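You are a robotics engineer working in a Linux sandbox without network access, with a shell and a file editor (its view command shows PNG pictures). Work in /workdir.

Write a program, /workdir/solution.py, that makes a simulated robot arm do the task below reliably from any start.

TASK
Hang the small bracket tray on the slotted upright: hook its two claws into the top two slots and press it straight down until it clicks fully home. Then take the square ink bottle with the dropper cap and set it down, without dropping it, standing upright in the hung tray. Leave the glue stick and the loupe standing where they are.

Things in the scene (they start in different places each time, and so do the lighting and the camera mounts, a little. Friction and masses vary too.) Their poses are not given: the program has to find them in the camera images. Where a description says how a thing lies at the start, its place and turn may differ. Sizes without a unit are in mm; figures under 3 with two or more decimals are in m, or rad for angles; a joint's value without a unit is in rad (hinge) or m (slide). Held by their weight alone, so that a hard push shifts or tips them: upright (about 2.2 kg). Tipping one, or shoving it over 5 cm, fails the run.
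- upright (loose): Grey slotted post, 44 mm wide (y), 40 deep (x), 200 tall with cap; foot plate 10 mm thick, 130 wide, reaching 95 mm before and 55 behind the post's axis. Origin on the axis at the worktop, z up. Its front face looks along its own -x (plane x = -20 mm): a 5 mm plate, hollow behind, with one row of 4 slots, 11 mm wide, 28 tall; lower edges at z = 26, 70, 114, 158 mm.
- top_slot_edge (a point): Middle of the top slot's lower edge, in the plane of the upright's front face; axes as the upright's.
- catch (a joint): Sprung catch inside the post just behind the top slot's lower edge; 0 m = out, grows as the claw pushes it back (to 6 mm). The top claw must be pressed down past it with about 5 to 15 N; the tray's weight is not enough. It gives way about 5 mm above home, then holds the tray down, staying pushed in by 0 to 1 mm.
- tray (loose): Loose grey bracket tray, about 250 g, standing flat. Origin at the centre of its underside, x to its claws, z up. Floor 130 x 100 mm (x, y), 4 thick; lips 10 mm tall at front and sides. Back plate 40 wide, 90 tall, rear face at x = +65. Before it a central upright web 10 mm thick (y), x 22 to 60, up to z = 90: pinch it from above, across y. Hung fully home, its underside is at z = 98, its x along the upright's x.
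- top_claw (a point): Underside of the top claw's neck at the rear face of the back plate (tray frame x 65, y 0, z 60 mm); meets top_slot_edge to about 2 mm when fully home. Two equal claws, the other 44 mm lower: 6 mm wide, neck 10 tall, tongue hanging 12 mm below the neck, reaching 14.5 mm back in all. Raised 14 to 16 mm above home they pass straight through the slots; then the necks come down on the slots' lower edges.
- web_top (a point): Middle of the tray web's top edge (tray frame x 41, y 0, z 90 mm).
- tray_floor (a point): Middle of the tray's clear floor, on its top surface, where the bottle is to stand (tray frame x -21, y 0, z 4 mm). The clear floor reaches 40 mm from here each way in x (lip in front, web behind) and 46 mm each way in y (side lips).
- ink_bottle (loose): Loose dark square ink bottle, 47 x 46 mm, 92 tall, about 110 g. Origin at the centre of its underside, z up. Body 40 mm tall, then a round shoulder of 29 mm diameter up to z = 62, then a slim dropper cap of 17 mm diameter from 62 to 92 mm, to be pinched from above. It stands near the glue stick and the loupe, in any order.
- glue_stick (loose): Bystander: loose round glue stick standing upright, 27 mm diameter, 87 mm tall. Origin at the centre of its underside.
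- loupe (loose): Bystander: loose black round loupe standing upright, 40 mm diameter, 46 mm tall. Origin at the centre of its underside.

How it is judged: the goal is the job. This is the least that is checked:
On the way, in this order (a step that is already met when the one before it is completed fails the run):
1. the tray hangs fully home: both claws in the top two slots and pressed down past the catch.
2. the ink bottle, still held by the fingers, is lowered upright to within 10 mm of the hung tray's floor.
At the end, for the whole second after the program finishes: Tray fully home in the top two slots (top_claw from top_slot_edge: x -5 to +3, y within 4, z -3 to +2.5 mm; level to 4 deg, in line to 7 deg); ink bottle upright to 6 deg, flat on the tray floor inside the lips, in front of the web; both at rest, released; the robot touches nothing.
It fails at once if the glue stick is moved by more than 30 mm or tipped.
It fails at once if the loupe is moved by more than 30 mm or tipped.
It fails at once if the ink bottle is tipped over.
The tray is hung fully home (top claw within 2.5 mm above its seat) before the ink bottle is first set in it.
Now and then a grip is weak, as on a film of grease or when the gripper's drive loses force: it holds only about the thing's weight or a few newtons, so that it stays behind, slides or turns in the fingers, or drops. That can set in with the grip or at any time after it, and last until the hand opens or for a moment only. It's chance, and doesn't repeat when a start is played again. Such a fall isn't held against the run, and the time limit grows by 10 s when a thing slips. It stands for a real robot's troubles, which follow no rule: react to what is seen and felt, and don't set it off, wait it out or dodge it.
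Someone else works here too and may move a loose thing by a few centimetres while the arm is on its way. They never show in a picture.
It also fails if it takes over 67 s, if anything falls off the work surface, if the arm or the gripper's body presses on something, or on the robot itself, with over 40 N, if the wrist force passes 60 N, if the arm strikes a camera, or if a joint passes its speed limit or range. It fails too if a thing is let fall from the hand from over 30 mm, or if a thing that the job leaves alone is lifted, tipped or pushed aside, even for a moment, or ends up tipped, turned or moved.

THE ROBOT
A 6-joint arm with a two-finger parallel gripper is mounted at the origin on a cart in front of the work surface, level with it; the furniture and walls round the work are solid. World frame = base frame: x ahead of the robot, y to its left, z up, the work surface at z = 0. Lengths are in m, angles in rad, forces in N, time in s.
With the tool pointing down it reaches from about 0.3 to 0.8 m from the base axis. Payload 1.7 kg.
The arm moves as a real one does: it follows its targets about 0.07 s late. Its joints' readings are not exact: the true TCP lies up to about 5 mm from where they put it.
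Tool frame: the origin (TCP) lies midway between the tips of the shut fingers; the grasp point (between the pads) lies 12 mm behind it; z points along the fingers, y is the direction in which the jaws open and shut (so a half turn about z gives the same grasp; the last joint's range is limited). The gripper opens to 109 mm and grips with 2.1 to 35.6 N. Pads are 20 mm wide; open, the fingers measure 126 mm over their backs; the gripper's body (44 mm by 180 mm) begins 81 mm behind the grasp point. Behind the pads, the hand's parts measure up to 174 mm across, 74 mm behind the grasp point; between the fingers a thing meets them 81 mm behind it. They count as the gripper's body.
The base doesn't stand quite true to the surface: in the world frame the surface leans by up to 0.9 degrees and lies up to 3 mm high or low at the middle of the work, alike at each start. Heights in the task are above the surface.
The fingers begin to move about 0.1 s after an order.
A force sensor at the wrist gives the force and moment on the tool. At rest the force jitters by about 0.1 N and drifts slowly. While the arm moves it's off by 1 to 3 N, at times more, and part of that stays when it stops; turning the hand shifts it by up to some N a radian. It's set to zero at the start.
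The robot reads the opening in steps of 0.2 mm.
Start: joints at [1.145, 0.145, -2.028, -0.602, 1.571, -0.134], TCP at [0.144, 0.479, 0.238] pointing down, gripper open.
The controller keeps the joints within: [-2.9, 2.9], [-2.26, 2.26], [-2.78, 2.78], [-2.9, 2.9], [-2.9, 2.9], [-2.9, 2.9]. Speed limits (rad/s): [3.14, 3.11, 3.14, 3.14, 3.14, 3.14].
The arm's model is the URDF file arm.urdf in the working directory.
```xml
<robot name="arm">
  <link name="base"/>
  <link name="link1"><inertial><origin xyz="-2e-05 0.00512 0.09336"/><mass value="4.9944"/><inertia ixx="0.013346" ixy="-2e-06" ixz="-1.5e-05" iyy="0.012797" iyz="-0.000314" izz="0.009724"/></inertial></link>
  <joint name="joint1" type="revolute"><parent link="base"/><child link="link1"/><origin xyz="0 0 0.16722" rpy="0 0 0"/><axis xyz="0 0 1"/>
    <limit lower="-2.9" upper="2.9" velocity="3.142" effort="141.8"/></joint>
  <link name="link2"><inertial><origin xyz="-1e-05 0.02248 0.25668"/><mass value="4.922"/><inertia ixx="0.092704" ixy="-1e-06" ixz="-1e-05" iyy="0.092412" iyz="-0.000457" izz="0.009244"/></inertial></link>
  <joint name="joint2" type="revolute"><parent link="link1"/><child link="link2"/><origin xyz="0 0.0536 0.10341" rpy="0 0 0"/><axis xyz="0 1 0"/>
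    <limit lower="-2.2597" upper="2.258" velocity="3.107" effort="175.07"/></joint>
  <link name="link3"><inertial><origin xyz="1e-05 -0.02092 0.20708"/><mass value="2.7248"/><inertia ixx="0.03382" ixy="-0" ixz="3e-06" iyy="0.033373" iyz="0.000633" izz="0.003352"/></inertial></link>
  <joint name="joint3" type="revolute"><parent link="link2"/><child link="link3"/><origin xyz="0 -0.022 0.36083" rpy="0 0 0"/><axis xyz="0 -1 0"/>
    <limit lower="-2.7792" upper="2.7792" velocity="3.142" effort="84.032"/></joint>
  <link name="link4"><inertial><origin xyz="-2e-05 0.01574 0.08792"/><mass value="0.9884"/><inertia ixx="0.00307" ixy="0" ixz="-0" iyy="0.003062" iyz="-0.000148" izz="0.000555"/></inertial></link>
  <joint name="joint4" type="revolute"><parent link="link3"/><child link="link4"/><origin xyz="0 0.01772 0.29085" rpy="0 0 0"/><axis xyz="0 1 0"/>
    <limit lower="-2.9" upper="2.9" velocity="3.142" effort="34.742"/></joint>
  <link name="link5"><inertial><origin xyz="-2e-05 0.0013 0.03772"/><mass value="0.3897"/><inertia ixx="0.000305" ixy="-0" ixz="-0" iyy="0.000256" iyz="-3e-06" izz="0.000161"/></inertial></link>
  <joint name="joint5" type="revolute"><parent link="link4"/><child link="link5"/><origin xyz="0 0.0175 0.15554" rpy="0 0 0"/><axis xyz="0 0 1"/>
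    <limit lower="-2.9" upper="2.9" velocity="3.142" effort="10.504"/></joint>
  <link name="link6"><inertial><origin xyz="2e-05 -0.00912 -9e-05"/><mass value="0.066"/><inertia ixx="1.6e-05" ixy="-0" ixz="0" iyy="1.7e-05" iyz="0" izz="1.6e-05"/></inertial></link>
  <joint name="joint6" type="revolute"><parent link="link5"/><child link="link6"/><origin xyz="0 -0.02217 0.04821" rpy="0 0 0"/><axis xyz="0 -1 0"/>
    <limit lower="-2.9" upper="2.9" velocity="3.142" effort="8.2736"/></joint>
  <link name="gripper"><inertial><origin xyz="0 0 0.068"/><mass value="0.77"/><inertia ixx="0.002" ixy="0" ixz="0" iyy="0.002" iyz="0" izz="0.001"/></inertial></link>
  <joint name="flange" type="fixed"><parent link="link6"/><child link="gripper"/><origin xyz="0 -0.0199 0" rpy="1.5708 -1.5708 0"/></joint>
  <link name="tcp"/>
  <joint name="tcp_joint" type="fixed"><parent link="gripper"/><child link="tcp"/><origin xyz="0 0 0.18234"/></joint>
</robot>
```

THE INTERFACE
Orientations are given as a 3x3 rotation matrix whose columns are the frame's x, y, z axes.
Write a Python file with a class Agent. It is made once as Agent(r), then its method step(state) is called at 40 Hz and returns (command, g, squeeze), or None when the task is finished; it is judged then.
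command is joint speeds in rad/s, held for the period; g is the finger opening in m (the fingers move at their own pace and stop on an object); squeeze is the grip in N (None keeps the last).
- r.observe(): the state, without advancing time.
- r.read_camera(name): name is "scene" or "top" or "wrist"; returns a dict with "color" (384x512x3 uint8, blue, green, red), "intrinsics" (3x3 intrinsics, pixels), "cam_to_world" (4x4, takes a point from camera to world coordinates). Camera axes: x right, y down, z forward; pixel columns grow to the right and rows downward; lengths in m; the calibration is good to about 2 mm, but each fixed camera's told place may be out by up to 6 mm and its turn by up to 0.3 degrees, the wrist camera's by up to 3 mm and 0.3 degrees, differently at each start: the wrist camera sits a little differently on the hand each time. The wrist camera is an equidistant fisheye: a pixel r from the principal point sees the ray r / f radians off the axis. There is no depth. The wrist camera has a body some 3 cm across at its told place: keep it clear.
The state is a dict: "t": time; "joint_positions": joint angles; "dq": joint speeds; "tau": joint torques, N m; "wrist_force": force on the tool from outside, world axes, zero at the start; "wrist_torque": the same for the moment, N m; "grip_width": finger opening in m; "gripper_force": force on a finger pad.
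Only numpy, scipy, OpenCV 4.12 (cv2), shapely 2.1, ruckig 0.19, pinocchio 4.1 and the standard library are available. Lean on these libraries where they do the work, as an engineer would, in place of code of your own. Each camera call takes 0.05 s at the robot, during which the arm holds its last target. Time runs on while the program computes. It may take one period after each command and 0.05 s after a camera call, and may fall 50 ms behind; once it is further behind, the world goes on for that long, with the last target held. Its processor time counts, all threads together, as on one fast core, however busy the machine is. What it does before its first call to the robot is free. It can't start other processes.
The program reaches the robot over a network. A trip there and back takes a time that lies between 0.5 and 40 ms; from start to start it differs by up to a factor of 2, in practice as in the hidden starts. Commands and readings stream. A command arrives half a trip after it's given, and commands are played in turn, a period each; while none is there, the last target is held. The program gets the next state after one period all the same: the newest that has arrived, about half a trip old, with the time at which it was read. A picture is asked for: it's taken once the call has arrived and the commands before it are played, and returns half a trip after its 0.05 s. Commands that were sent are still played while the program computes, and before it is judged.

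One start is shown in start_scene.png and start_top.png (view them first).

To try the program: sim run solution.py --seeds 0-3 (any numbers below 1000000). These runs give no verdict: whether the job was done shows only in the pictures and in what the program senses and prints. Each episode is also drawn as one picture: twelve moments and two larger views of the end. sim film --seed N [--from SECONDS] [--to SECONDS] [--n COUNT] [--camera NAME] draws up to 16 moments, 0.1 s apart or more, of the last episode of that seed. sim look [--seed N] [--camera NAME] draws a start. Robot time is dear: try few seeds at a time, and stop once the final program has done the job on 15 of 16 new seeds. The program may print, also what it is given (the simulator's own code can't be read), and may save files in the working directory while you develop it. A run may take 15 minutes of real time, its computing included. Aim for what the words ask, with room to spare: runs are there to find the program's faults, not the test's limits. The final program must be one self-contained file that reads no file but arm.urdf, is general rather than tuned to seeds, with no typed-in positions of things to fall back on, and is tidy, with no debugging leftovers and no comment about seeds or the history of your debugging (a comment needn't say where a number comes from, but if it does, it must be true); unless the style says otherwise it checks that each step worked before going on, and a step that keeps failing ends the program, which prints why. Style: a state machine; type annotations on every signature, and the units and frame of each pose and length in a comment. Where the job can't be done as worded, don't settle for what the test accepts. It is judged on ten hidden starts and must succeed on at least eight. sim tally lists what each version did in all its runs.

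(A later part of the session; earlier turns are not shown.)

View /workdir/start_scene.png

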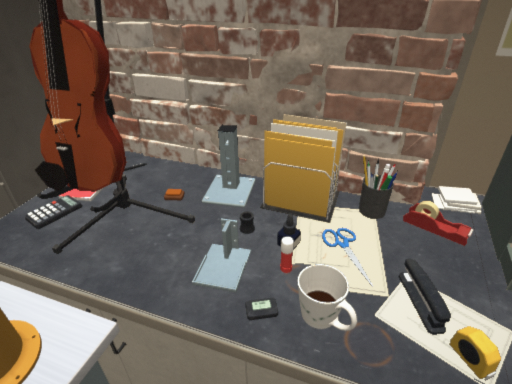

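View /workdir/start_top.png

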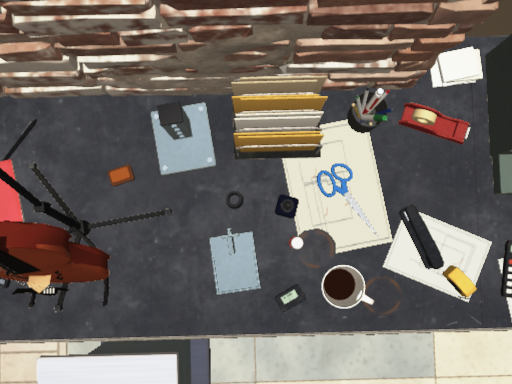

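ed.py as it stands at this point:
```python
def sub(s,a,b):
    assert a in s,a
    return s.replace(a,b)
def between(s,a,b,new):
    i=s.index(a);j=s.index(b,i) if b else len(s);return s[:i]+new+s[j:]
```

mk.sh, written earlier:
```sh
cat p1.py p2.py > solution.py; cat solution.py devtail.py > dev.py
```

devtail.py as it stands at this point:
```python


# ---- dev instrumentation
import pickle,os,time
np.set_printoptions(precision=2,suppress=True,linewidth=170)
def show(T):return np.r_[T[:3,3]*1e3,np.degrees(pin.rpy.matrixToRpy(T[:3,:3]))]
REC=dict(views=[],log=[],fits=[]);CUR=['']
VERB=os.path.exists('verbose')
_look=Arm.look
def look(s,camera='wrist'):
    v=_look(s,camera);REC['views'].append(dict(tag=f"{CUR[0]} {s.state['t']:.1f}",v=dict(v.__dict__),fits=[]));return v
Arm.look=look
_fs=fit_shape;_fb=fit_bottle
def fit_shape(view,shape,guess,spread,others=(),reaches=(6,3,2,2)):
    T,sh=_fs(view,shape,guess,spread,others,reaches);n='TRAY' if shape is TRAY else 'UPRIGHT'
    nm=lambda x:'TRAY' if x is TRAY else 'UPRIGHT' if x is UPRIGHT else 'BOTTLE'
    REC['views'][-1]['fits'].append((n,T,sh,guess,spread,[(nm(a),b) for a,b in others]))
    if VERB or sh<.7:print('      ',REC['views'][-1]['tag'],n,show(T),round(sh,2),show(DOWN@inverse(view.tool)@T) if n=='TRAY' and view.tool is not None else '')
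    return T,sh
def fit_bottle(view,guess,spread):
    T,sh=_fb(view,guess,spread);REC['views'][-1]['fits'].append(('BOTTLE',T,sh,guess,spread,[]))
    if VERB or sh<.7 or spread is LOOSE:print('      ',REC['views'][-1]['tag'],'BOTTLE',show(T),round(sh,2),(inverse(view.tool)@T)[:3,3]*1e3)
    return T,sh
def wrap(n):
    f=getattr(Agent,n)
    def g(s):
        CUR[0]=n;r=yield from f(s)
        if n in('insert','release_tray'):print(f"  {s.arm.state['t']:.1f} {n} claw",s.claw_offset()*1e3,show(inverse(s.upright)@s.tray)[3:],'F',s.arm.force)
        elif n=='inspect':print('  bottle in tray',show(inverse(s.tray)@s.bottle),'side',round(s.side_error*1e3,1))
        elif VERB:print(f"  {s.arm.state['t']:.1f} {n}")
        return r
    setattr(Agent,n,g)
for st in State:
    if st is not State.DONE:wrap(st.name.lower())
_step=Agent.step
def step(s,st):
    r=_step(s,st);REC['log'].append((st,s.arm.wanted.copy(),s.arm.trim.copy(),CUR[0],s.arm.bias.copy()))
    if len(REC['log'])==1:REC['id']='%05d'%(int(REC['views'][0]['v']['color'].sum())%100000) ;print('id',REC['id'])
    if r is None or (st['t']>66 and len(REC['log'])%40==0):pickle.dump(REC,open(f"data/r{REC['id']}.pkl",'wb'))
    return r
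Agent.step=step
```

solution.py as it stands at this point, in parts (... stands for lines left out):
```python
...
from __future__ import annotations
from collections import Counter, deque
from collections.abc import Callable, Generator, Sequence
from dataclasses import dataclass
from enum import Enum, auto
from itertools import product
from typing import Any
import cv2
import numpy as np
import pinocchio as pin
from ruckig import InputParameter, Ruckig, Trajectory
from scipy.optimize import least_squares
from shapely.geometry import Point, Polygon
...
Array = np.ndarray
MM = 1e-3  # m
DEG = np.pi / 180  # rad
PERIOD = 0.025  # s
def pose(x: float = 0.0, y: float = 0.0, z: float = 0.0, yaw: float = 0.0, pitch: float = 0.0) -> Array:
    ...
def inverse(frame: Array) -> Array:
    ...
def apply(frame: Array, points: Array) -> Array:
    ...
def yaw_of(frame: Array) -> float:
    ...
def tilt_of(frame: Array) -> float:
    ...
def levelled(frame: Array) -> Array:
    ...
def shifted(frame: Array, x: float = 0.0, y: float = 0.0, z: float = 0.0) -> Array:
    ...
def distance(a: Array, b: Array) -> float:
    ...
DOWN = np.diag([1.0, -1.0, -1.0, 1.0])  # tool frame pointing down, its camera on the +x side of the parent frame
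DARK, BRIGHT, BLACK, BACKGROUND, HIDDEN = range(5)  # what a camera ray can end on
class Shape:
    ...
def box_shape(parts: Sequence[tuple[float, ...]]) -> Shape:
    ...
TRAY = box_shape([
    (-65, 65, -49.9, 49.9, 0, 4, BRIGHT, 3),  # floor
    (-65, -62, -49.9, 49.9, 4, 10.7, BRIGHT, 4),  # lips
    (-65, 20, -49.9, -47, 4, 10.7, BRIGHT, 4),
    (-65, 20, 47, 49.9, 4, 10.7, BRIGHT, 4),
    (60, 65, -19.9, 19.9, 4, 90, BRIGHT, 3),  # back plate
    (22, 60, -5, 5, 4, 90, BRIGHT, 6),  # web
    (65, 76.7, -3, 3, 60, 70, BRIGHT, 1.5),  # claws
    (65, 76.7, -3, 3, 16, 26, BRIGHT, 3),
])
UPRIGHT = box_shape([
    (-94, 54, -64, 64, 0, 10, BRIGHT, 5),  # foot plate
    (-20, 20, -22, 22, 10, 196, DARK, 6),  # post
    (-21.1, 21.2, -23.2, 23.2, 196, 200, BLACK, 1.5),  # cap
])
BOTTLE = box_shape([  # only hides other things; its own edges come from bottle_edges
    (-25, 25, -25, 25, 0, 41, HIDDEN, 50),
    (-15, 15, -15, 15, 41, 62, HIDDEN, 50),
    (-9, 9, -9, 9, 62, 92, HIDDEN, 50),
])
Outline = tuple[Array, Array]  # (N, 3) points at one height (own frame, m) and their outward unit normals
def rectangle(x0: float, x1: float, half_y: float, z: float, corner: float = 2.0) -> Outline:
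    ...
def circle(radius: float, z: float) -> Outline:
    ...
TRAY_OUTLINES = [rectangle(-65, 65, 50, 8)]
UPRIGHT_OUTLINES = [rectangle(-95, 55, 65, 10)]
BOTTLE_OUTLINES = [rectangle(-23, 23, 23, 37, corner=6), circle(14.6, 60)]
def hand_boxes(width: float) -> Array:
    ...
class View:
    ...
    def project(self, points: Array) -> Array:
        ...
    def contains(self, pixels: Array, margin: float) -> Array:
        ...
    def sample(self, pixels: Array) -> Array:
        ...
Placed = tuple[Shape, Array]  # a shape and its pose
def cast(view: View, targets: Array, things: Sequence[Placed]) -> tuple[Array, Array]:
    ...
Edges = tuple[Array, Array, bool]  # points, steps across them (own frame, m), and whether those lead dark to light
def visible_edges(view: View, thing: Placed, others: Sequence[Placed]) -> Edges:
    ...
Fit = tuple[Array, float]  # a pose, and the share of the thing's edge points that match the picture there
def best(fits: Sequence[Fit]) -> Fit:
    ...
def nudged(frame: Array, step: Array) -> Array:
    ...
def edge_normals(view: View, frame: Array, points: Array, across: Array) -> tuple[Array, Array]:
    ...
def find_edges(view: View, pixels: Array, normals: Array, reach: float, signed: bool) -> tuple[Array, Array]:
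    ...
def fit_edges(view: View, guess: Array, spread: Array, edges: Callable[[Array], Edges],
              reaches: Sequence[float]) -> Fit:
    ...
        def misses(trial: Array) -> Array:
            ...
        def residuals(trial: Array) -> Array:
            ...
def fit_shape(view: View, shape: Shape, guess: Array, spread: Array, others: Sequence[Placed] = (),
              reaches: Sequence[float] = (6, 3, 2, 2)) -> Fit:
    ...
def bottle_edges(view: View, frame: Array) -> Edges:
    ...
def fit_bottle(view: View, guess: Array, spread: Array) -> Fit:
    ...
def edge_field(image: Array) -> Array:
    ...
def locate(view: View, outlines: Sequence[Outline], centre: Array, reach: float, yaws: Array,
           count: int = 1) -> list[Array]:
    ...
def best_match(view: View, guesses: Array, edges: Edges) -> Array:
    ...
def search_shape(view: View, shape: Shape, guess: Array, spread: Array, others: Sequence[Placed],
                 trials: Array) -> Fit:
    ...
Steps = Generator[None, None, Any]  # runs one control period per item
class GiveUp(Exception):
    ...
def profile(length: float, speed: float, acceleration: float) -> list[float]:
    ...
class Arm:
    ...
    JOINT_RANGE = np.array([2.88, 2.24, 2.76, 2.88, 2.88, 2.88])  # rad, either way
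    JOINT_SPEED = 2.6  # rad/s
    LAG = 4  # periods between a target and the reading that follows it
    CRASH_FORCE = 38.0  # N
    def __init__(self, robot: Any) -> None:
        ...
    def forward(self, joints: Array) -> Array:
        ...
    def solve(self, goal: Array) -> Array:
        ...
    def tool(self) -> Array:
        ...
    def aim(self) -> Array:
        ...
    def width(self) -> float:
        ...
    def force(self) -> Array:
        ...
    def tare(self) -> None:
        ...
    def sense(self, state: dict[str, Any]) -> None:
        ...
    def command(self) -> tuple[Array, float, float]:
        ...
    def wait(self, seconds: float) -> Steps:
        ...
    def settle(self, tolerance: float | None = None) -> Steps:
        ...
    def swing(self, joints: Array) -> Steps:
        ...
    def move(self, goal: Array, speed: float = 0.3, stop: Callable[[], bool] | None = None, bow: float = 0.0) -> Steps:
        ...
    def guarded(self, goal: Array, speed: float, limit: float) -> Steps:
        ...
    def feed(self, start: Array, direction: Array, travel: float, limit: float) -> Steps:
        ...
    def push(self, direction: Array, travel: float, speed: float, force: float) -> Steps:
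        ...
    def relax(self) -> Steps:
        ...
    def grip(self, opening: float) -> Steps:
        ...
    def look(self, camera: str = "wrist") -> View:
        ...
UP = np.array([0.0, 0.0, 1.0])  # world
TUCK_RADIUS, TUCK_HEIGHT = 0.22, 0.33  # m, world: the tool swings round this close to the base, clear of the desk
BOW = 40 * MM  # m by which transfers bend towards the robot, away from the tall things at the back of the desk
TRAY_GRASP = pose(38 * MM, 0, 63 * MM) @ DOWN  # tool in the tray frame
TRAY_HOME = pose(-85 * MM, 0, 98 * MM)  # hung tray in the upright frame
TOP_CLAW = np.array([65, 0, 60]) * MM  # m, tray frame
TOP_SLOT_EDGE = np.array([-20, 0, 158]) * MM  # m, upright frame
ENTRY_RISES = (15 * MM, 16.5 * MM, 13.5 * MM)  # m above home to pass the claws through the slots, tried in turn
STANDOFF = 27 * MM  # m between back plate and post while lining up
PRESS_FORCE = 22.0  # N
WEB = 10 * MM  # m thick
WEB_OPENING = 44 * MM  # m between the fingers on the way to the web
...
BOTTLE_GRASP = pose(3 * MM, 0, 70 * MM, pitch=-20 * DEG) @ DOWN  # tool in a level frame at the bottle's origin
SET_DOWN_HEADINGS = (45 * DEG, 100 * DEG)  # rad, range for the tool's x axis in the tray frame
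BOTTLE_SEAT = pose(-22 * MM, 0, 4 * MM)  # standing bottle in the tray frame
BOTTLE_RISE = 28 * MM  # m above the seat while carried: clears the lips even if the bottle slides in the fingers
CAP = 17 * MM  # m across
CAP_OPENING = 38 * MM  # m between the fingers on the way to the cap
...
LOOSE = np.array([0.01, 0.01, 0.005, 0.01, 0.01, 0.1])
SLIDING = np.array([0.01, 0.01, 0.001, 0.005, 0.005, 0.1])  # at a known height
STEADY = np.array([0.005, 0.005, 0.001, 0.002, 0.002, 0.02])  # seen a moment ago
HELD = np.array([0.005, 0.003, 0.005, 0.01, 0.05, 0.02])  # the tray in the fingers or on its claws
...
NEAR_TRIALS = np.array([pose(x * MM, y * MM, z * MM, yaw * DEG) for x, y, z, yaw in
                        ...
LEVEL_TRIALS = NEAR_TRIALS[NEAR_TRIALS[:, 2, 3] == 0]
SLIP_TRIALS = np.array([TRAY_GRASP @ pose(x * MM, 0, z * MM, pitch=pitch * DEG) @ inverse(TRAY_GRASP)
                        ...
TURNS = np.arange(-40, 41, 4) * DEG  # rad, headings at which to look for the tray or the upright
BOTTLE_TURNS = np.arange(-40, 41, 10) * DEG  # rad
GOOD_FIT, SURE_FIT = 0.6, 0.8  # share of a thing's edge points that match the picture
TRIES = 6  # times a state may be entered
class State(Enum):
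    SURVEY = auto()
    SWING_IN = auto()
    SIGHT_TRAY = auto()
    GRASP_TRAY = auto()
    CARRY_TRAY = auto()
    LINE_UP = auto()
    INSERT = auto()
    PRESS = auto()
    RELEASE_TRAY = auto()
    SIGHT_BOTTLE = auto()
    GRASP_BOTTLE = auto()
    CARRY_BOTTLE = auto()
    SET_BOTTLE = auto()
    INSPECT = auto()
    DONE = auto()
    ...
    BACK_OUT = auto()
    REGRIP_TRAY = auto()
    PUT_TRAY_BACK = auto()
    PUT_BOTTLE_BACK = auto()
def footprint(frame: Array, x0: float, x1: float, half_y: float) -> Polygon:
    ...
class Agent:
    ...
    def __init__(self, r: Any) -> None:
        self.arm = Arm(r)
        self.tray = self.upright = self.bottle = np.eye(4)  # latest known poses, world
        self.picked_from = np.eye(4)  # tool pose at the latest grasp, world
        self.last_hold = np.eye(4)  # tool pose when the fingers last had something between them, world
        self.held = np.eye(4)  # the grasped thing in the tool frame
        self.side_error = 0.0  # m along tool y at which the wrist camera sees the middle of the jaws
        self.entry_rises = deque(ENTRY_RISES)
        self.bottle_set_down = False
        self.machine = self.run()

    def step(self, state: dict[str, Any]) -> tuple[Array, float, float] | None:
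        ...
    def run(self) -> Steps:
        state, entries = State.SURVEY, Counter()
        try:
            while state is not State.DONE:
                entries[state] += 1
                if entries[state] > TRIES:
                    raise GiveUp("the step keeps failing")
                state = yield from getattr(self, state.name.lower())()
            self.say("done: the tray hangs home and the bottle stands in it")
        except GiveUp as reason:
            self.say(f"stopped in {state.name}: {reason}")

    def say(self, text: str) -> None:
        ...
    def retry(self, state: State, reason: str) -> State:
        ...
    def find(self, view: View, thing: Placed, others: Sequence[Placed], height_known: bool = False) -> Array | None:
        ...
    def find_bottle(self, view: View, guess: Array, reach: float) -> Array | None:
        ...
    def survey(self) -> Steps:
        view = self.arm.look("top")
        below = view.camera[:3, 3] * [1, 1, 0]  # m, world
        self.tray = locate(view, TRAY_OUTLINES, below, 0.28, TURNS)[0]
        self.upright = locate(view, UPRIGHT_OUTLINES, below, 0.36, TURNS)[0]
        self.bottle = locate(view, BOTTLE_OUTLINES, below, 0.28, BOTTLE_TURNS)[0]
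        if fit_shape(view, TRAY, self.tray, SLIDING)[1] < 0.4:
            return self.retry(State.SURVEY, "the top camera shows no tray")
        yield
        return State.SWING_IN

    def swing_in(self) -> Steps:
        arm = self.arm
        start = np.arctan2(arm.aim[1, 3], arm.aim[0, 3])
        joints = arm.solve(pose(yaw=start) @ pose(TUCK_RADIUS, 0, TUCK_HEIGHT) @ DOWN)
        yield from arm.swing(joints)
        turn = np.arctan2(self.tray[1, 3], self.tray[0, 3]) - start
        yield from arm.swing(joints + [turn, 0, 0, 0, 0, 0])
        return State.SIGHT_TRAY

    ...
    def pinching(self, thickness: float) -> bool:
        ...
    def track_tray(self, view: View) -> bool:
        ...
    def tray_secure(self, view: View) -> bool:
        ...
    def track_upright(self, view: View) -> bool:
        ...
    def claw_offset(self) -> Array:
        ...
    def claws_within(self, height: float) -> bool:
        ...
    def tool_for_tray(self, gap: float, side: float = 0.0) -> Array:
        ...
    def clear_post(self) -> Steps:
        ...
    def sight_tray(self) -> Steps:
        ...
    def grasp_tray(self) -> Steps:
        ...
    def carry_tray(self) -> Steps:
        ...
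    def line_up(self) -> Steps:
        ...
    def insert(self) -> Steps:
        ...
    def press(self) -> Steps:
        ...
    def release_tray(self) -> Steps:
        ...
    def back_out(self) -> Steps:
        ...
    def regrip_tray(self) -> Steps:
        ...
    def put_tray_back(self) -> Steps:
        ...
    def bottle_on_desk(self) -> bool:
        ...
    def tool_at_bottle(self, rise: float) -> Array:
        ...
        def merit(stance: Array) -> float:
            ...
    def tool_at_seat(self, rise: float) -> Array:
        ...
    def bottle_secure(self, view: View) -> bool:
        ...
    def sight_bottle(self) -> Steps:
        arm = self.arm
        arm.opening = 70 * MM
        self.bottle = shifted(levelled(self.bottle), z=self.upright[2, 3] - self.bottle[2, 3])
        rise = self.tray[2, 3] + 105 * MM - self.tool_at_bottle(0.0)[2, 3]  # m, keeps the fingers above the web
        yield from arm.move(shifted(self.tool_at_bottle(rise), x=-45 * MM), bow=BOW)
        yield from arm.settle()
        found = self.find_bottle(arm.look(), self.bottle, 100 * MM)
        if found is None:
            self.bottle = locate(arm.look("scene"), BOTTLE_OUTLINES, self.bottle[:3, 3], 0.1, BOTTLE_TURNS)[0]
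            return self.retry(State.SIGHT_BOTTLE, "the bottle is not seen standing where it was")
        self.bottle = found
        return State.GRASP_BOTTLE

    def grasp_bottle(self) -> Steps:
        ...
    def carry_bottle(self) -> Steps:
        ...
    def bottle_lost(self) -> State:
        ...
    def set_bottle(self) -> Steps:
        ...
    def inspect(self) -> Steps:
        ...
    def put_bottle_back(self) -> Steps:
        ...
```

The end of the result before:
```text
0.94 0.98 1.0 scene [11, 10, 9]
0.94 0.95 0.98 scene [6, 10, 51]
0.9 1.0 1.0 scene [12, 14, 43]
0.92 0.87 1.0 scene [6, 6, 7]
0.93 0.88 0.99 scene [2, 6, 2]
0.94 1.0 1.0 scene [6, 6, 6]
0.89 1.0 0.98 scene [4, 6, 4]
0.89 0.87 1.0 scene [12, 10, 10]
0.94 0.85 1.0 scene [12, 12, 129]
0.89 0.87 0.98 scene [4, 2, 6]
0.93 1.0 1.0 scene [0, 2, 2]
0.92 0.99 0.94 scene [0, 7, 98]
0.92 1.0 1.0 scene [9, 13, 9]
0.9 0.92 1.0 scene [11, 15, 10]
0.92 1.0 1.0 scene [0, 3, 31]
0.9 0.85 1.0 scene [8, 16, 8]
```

```bash
cd /workdir; python3 - <<'E'
from ed import *
s=open('p2.py').read()
s=between(s,"        self.tray = locate(view, TRAY_OUTLINES, below","    def swing_in",'''        fits = {
            "tray": fit_shape(view, TRAY, locate(view, TRAY_OUTLINES, below, 0.28, TURNS)[0], SLIDING),
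            "upright": fit_shape(view, UPRIGHT, locate(view, UPRIGHT_OUTLINES, below, 0.36, TURNS)[0], SLIDING),
            "bottle": fit_bottle(view, locate(view, BOTTLE_OUTLINES, below, 0.28, BOTTLE_TURNS)[0], SLIDING),
        }
        yield
        for name, (_, share) in fits.items():
            if share < GOOD_FIT:
                return self.retry(State.SURVEY, f"the top camera shows no {name}")
        self.tray, self.upright, self.bottle = (levelled(found) for found, _ in fits.values())
        return State.SWING_IN

''')
s=sub(s,'''            self.bottle = locate(arm.look("scene"), BOTTLE_OUTLINES, self.bottle[:3, 3], 0.1, BOTTLE_TURNS)[0]
''','')
s=sub(s,'''        yield from arm.move(shifted(self.tool_at_bottle(rise), x=-45 * MM), bow=BOW)
''','''        back = (45 + 15 * ((self.entries[State.SIGHT_BOTTLE] - 1) % 3)) * MM  # m, a new viewpoint for each try
        yield from arm.move(shifted(self.tool_at_bottle(rise), x=-back), bow=BOW)
''')
s=sub(s,"state, entries = State.SURVEY, Counter()","state = State.SURVEY");s=sub(s," entries[state]"," self.entries[state]")
s=sub(s,"        self.machine = self.run()","        self.entries: Counter[State] = Counter()\n        self.machine = self.run()")
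open('p2.py','w').write(s)
s=open('devtail.py').read()
s=sub(s," or spread is LOOSE","")
s=sub(s,"    if VERB or sh<.7:print('      ',REC['views'][-1]['tag'],'BOTTLE',show(T),round(sh,2),(inverse(view.tool)@T)[:3,3]*1e3)","    if VERB or sh<.7:print('      ',REC['views'][-1]['tag'],'BOTTLE',show(T),round(sh,2))")
s+='''
_bs=Agent.bottle_secure
def bs(s,view):
    h=s.held;r=_bs(s,view);f=REC['views'][-1]['fits'][0];print('    bottle shift',(f[1]-view.tool@h)[:3,3]*1e3,round(f[2],2));return r
Agent.bottle_secure=bs
INJ=eval(open('inject').read()) if os.path.exists('inject') else None
_step2=Agent.step
IS=dict(t0=None,done=False)
def step2(s,st):
    r=_step2(s,st)
    if r is None or INJ is None or IS['done']:return r
    name,delay,dur,mode=INJ
    if CUR[0]==name and IS['t0'] is None:IS['t0']=st['t']+delay;print('  inject at',round(IS['t0'],2),INJ)
    if IS['t0'] is not None and st['t']>=IS['t0']:
        if st['t']>IS['t0']+dur or r[1]>0:IS['done']=True;return r
        return (r[0],r[1],2.1) if mode=='weak' else (r[0],mode,r[2])
    return r
Agent.step=step2
'''
open('devtail.py','w').write(s)
E
sh mk.sh; sim run dev.py --seeds 8,11-17 2>&1 | grep -v drawn
```

```text
seed 8: ran (34.76 s, 0.35 s of it while the program computed)
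  peaks (forces smoothed over 0.04 s; joint_speed as a share of its limit): {'wrist_N': 23.59, 'joint_speed': 0.6}; upsets: ['tray was moved 16 mm at 4.1 s']
  printed:
    id 83560
           sight_tray 4.7 TRAY [ 346.08 -284.42   -5.93   -0.05    0.31   -9.32] 0.33 [  14.1     9.05 -154.47   -0.19    0.15   -0.16]
           sight_tray 4.7 TRAY [ 293.07 -258.68    0.22    0.03    0.01   -9.01] 0.21 [ -42.35   26.03 -148.52   -0.1    -0.15    0.15]
      8.8 s  the tray slipped on the way; going to PUT_TRAY_BACK
      20.7 insert claw [-1.71  0.18 14.94] [-0.    0.17 -0.07] F [-4.37 -0.58  0.72]
      23.6 release_tray claw [-1.99  0.07 -2.89] [-0.43 -1.09  0.24] F [-0.24 -0.2   2.64]
        bottle shift [-0.06  0.13 -0.09] 1.0
        bottle shift [-0.16  0.02 -0.74] 1.0
      bottle in tray [-21.11  -0.5    3.51   0.55   0.37   3.98] side -0.6
     33.4 s  done: the tray hangs home and the bottle stands in it
seed 11: ran (28.03 s, 0.17 s of it while the program computed)
  peaks (forces smoothed over 0.04 s; joint_speed as a share of its limit): {'wrist_N': 23.83, 'joint_speed': 0.6}
  printed:
    id 63142
      13.0 insert claw [-1.53  0.22 14.96] [-0.07  0.17 -0.03] F [-3.93  1.07  0.48]
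      15.9 release_tray claw [-2.1   0.86 -1.59] [-0.45 -0.96  0.33] F [-0.08 -0.22  2.6 ]
        bottle shift [ 0.06  0.15 -0.02] 1.0
        bottle shift [0.12 0.17 0.26] 1.0
      bottle in tray [-20.79   0.17   3.38   0.67   0.45  10.19] side 1.3
     26.7 s  done: the tray hangs home and the bottle stands in it
seed 12: ran (26.62 s, 0.17 s of it while the program computed)
  peaks (forces smoothed over 0.04 s; joint_speed as a share of its limit): {'wrist_N': 25.64, 'joint_speed': 0.6}
  printed:
    id 13991
      12.7 insert claw [-1.51  0.15 15.47] [-0.    0.24 -0.07] F [-4.37  1.02  0.56]
      15.7 release_tray claw [-1.94  0.49 -1.54] [-0.23 -1.25  0.12] F [0.02 0.17 2.22]
        bottle shift [ 0.04  0.02 -0.13] 1.0
        bottle shift [ 0.25 -0.03  0.16] 0.97
      bottle in tray [-21.21  -0.27   3.8    0.35   0.64   7.65] side 0.1
     25.3 s  done: the tray hangs home and the bottle stands in it
seed 13: ran (26.72 s, 0.33 s of it while the program computed)
  peaks (forces smoothed over 0.04 s; joint_speed as a share of its limit): {'wrist_N': 25.2, 'joint_speed': 0.6}; upsets: ['tray was moved 32 mm at 3.9 s']
  printed:
    id 76802
           sight_tray 4.8 TRAY [ 407.73 -276.76   11.35   -0.05    0.04  -19.44] 0.13 [   9.45    5.55 -137.2    -0.13   -0.15    3.49]
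           sight_tray 4.8 TRAY [ 395.09 -314.35   -4.87   -0.02    0.11  -22.97] 0.37 [  12.52  -34.02 -153.35   -0.09   -0.08   -0.04]
      12.8 insert claw [-1.5   0.2  15.13] [-0.01  0.15 -0.15] F [-4.83  0.49  0.69]
      15.7 release_tray claw [-1.86  0.66 -1.31] [-0.3  -1.11  0.15] F [ 0.12 -0.29  2.23]
        bottle shift [-0.07  0.07  0.06] 1.0
        bottle shift [-1.24 -1.45 -5.26] 1.0
     22.7 s  the bottle has shifted in the fingers
      bottle in tray [-22.     0.05   3.45   0.64   0.75   0.08] side 1.9
     25.4 s  done: the tray hangs home and the bottle stands in it
seed 14: ran (26.97 s, 0.19 s of it while the program computed)
  peaks (forces smoothed over 0.04 s; joint_speed as a share of its limit): {'wrist_N': 24.2, 'joint_speed': 0.6}
  printed:
    id 20811
      12.3 insert claw [-1.98  0.11 14.61] [ 0.04  0.2  -0.09] F [-4.95 -0.52  1.21]
      15.2 release_tray claw [-1.86  0.48 -2.35] [-0.59 -1.07  0.35] F [-0.07  0.11  2.18]
        bottle shift [-0.1  -0.15 -0.04] 1.0
        bottle shift [ 0.32 -0.1   0.1 ] 1.0
      bottle in tray [-21.53  -0.43   3.31   0.5    0.46   0.55] side 1.0
     25.6 s  done: the tray hangs home and the bottle stands in it
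seed 15: ran (27.77 s, 0.2 s of it while the program computed)
  peaks (forces smoothed over 0.04 s; joint_speed as a share of its limit): {'wrist_N': 23.83, 'joint_speed': 0.6}
  printed:
    id 39959
      13.1 insert claw [-1.56  0.43 14.92] [-0.19  0.22 -0.05] F [-4.63  0.99  0.83]
      15.9 release_tray claw [-1.8   0.73 -0.94] [-0.28 -1.25  0.03] F [ 0.14 -0.1   2.97]
        bottle shift [0.02 0.01 0.01] 0.97
        bottle shift [-0.03 -0.06 -0.11] 1.0
      bottle in tray [-21.01  -0.3    3.22   0.34   0.53   0.26] side -2.4
     26.4 s  done: the tray hangs home and the bottle stands in it
seed 16: ran (26.69 s, 0.33 s of it while the program computed)
  peaks (forces smoothed over 0.04 s; joint_speed as a share of its limit): {'wrist_N': 24.95, 'joint_speed': 0.6}; upsets: ['tray was moved 20 mm at 3.8 s']
  printed:
    id 19704
           sight_tray 4.6 TRAY [ 385.94 -238.3    -4.17   -0.23    0.02    8.82] 0.33 [  18.82    5.38 -153.14   -0.36   -0.08    0.16]
           sight_tray 4.6 TRAY [ 420.14 -232.89   -5.55   -0.34    0.07    8.79] 0.3 [  53.44    5.58 -154.45   -0.46   -0.03    0.13]
      12.6 insert claw [-1.64  0.14 15.08] [ 0.06  0.25 -0.18] F [-3.94  0.24  0.43]
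      15.5 release_tray claw [-1.98  0.36 -1.49] [-0.31 -1.27  0.27] F [ 0.02 -0.26  2.17]
        bottle shift [-0.08  0.1   0.03] 0.97
        bottle shift [-0.13 -0.02 -0.33] 1.0
      bottle in tray [-21.52  -0.28   3.68   0.52   0.73   0.06] side -0.1
     25.3 s  done: the tray hangs home and the bottle stands in it
seed 17: ran (26.77 s, 0.21 s of it while the program computed)
  peaks (forces smoothed over 0.04 s; joint_speed as a share of its limit): {'wrist_N': 27.36, 'joint_speed': 0.6}
  printed:
    id 47875
      12.7 insert claw [-1.53  0.14 15.33] [ 0.06  0.18 -0.08] F [-4.44  0.45  0.8 ]
      15.6 release_tray claw [-2.01  0.28 -1.26] [-0.35 -1.1   0.21] F [-0.    0.22  2.04]
        bottle shift [-0.02  0.11  0.11] 1.0
        bottle shift [0.04 0.09 0.93] 1.0
      bottle in tray [-20.97  -0.29   3.48   0.54   0.71   0.44] side -0.0
     25.4 s  done: the tray hangs home and the bottle stands in it
8 run
```

```bash
cd /workdir; ls -t pics | head -8; cp pics/$(ls -t pics | grep '_8.png' | head -1) pics/c.png; python3 rv.py 83560 7 14; 
run(){ echo "$1" > inject; sim run dev.py --seeds $2 2>&1 | grep -v -e 'bottle shift' -e '^1 run' -e printed; rm inject; }
run "('carry_tray',1.3,99,'weak')" 6
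run "('insert',0.9,99,'weak')" 7
run "('press',0.1,99,'weak')" 12
run "('carry_tray',1.7,0.4,0.02)" 14
```

View /workdir/pics/c.png

View /workdir/pics/b.png

```text
film_38_17.png
film_38_16.png
film_38_15.png
film_38_14.png
film_38_13.png
film_38_12.png
film_38_11.png
film_38_8.png
seed 6: ran (35.62 s, 0.23 s of it while the program computed)
  peaks (forces smoothed over 0.04 s; joint_speed as a share of its limit): {'wrist_N': 23.79, 'joint_speed': 0.6}
    id 30812
      inject at 8.96 ('carry_tray', 1.3, 99, 'weak')
           carry_tray 9.5 TRAY [ 499.35 -208.75  107.99   -0.23   -5.49   -7.26] 0.29 [-28.15   1.36 -68.08   0.03  -5.27  -2.91]
      9.5 s  the tray slipped on the way; going to PUT_TRAY_BACK
      21.7 insert claw [-1.5   0.17 15.43] [-0.01  0.24 -0.18] F [-4.3   0.26  0.69]
      24.6 release_tray claw [-1.96  0.51 -1.05] [-0.2  -1.23  0.2 ] F [-0.08  0.06  2.16]
      bottle in tray [-21.21  -0.22   3.29   0.26   0.68   0.09] side 1.2
     34.3 s  done: the tray hangs home and the bottle stands in it
seed 6 drawn, picture: /workdir/pics/film_39_6.png
seed 7: ran (31.59 s, 0.18 s of it while the program computed)
  peaks (forces smoothed over 0.04 s; joint_speed as a share of its limit): {'wrist_N': 26.51, 'joint_speed': 0.6}
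    id 65434
      inject at 11.46 ('insert', 0.9, 99, 'weak')
      12.6 insert claw [-1.12  0.07 15.57] [-0.04 -0.67 -0.04] F [-3.28  0.36  0.31]
           press 14.4 TRAY [ 554.84 -180.56   76.     -0.36   -0.24   -8.65] 0.41 [-35.68   1.81 -65.3    0.07  -0.82  -0.24]
           press 14.4 TRAY [ 540.76 -179.85   65.83   -0.35    5.78   -8.39] 0.0 [-49.61   0.52 -75.63   0.07   5.19   0.07]
     15.8 s  the tray is not fully home; going to REGRIP_TRAY
      15.8 release_tray claw [-2.63  0.88  7.81] [-0.26 -1.98  0.12] F [ 0.1  -0.05  1.95]
      20.3 release_tray claw [-1.97  0.98 -1.1 ] [-0.55 -1.23  0.13] F [ 0.01  0.48 -0.02]
      bottle in tray [-20.82   0.07   3.1    0.72   0.58   0.9 ] side -0.4
     30.2 s  done: the tray hangs home and the bottle stands in it
seed 7 drawn, picture: /workdir/pics/film_40_7.png
seed 12: ran (31.37 s, 0.17 s of it while the program computed)
  peaks (forces smoothed over 0.04 s; joint_speed as a share of its limit): {'wrist_N': 27.46, 'joint_speed': 0.6}
    id 13991
      12.7 insert claw [-1.51  0.15 15.47] [-0.    0.24 -0.07] F [-4.37  1.02  0.56]
      inject at 12.82 ('press', 0.1, 99, 'weak')
           press 14.5 TRAY [ 510.7  -158.79   80.18   -0.12    0.48   -9.81] 0.0 [-38.46   0.2  -62.46   0.15   0.09  -0.1 ]
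           press 14.5 TRAY [ 494.45 -156.     70.22   -0.12    8.48   -9.82] 0.0 [-54.87   0.26 -72.53   0.15   8.09  -0.08]
     15.9 s  the tray is not fully home; going to REGRIP_TRAY
      15.9 release_tray claw [-2.46  0.31  7.18] [-0.02 -1.93 -0.01] F [-0.09  0.29  1.9 ]
      20.4 release_tray claw [-1.94  0.46 -1.12] [-0.15 -1.23  0.12] F [ 0.16 -0.    0.13]
      bottle in tray [-21.29  -0.25   3.75   0.28   0.67   7.51] side 0.1
     30.0 s  done: the tray hangs home and the bottle stands in it
seed 12 drawn, picture: /workdir/pics/film_41_12.png
seed 14: ran (33.94 s, 0.68 s of it while the program computed)
  peaks (forces smoothed over 0.04 s; joint_speed as a share of its limit): {'wrist_N': 25.46, 'joint_speed': 0.6}
    id 20811
      inject at 9.37 ('carry_tray', 1.7, 0.4, 0.02)
      9.7 s  the tray slipped on the way; going to PUT_TRAY_BACK
           sight_tray 11.0 TRAY [ 567.54 -197.63    3.62   -0.2    -0.03    6.64] 0.28 [  66.91   14.06 -142.9    -0.08    0.13   -1.5 ]
           grasp_tray 12.1 TRAY [ 513.62 -203.82    3.16   -0.47   -1.66    9.16] 0.65 [-43.32  -0.62 -98.2   -0.17  -1.14  -1.45]
           grasp_tray 12.1 TRAY [ 512.31 -204.05    4.55   -0.53   -0.71    9.06] 0.6 [-44.65  -0.61 -96.8   -0.24  -0.19  -1.54]
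           grasp_tray 12.1 TRAY [ 483.51 -211.41   -5.99   -0.42   -0.03   10.69] 0.2 [ -74.4    -2.48 -107.08   -0.11    0.49    0.09]
     12.1 s  the tray has moved; going to GRASP_TRAY
           grasp_tray 12.7 TRAY [ 513.91 -203.77    2.66   -0.32   -0.58    9.53] 0.62 [ -41.08    1.61 -108.22    0.37    1.37    0.35]
           grasp_tray 12.7 TRAY [ 487.28 -205.01    4.68   -0.42    0.12    6.18] 0.21 [ -67.48    4.6  -105.26    0.15    2.1    -2.99]
      19.4 insert claw [-2.08  0.18 14.49] [ 0.03  0.06 -0.15] F [-4.86 -0.79  0.91]
      22.2 release_tray claw [-1.96  0.65 -2.15] [-0.55 -1.19  0.25] F [-0.06 -0.06  2.02]
      bottle in tray [-21.78  -0.44   3.29   0.49   0.57   0.56] side 0.9
     32.6 s  done: the tray hangs home and the bottle stands in it
seed 14 drawn, picture: /workdir/pics/film_42_14.png
```

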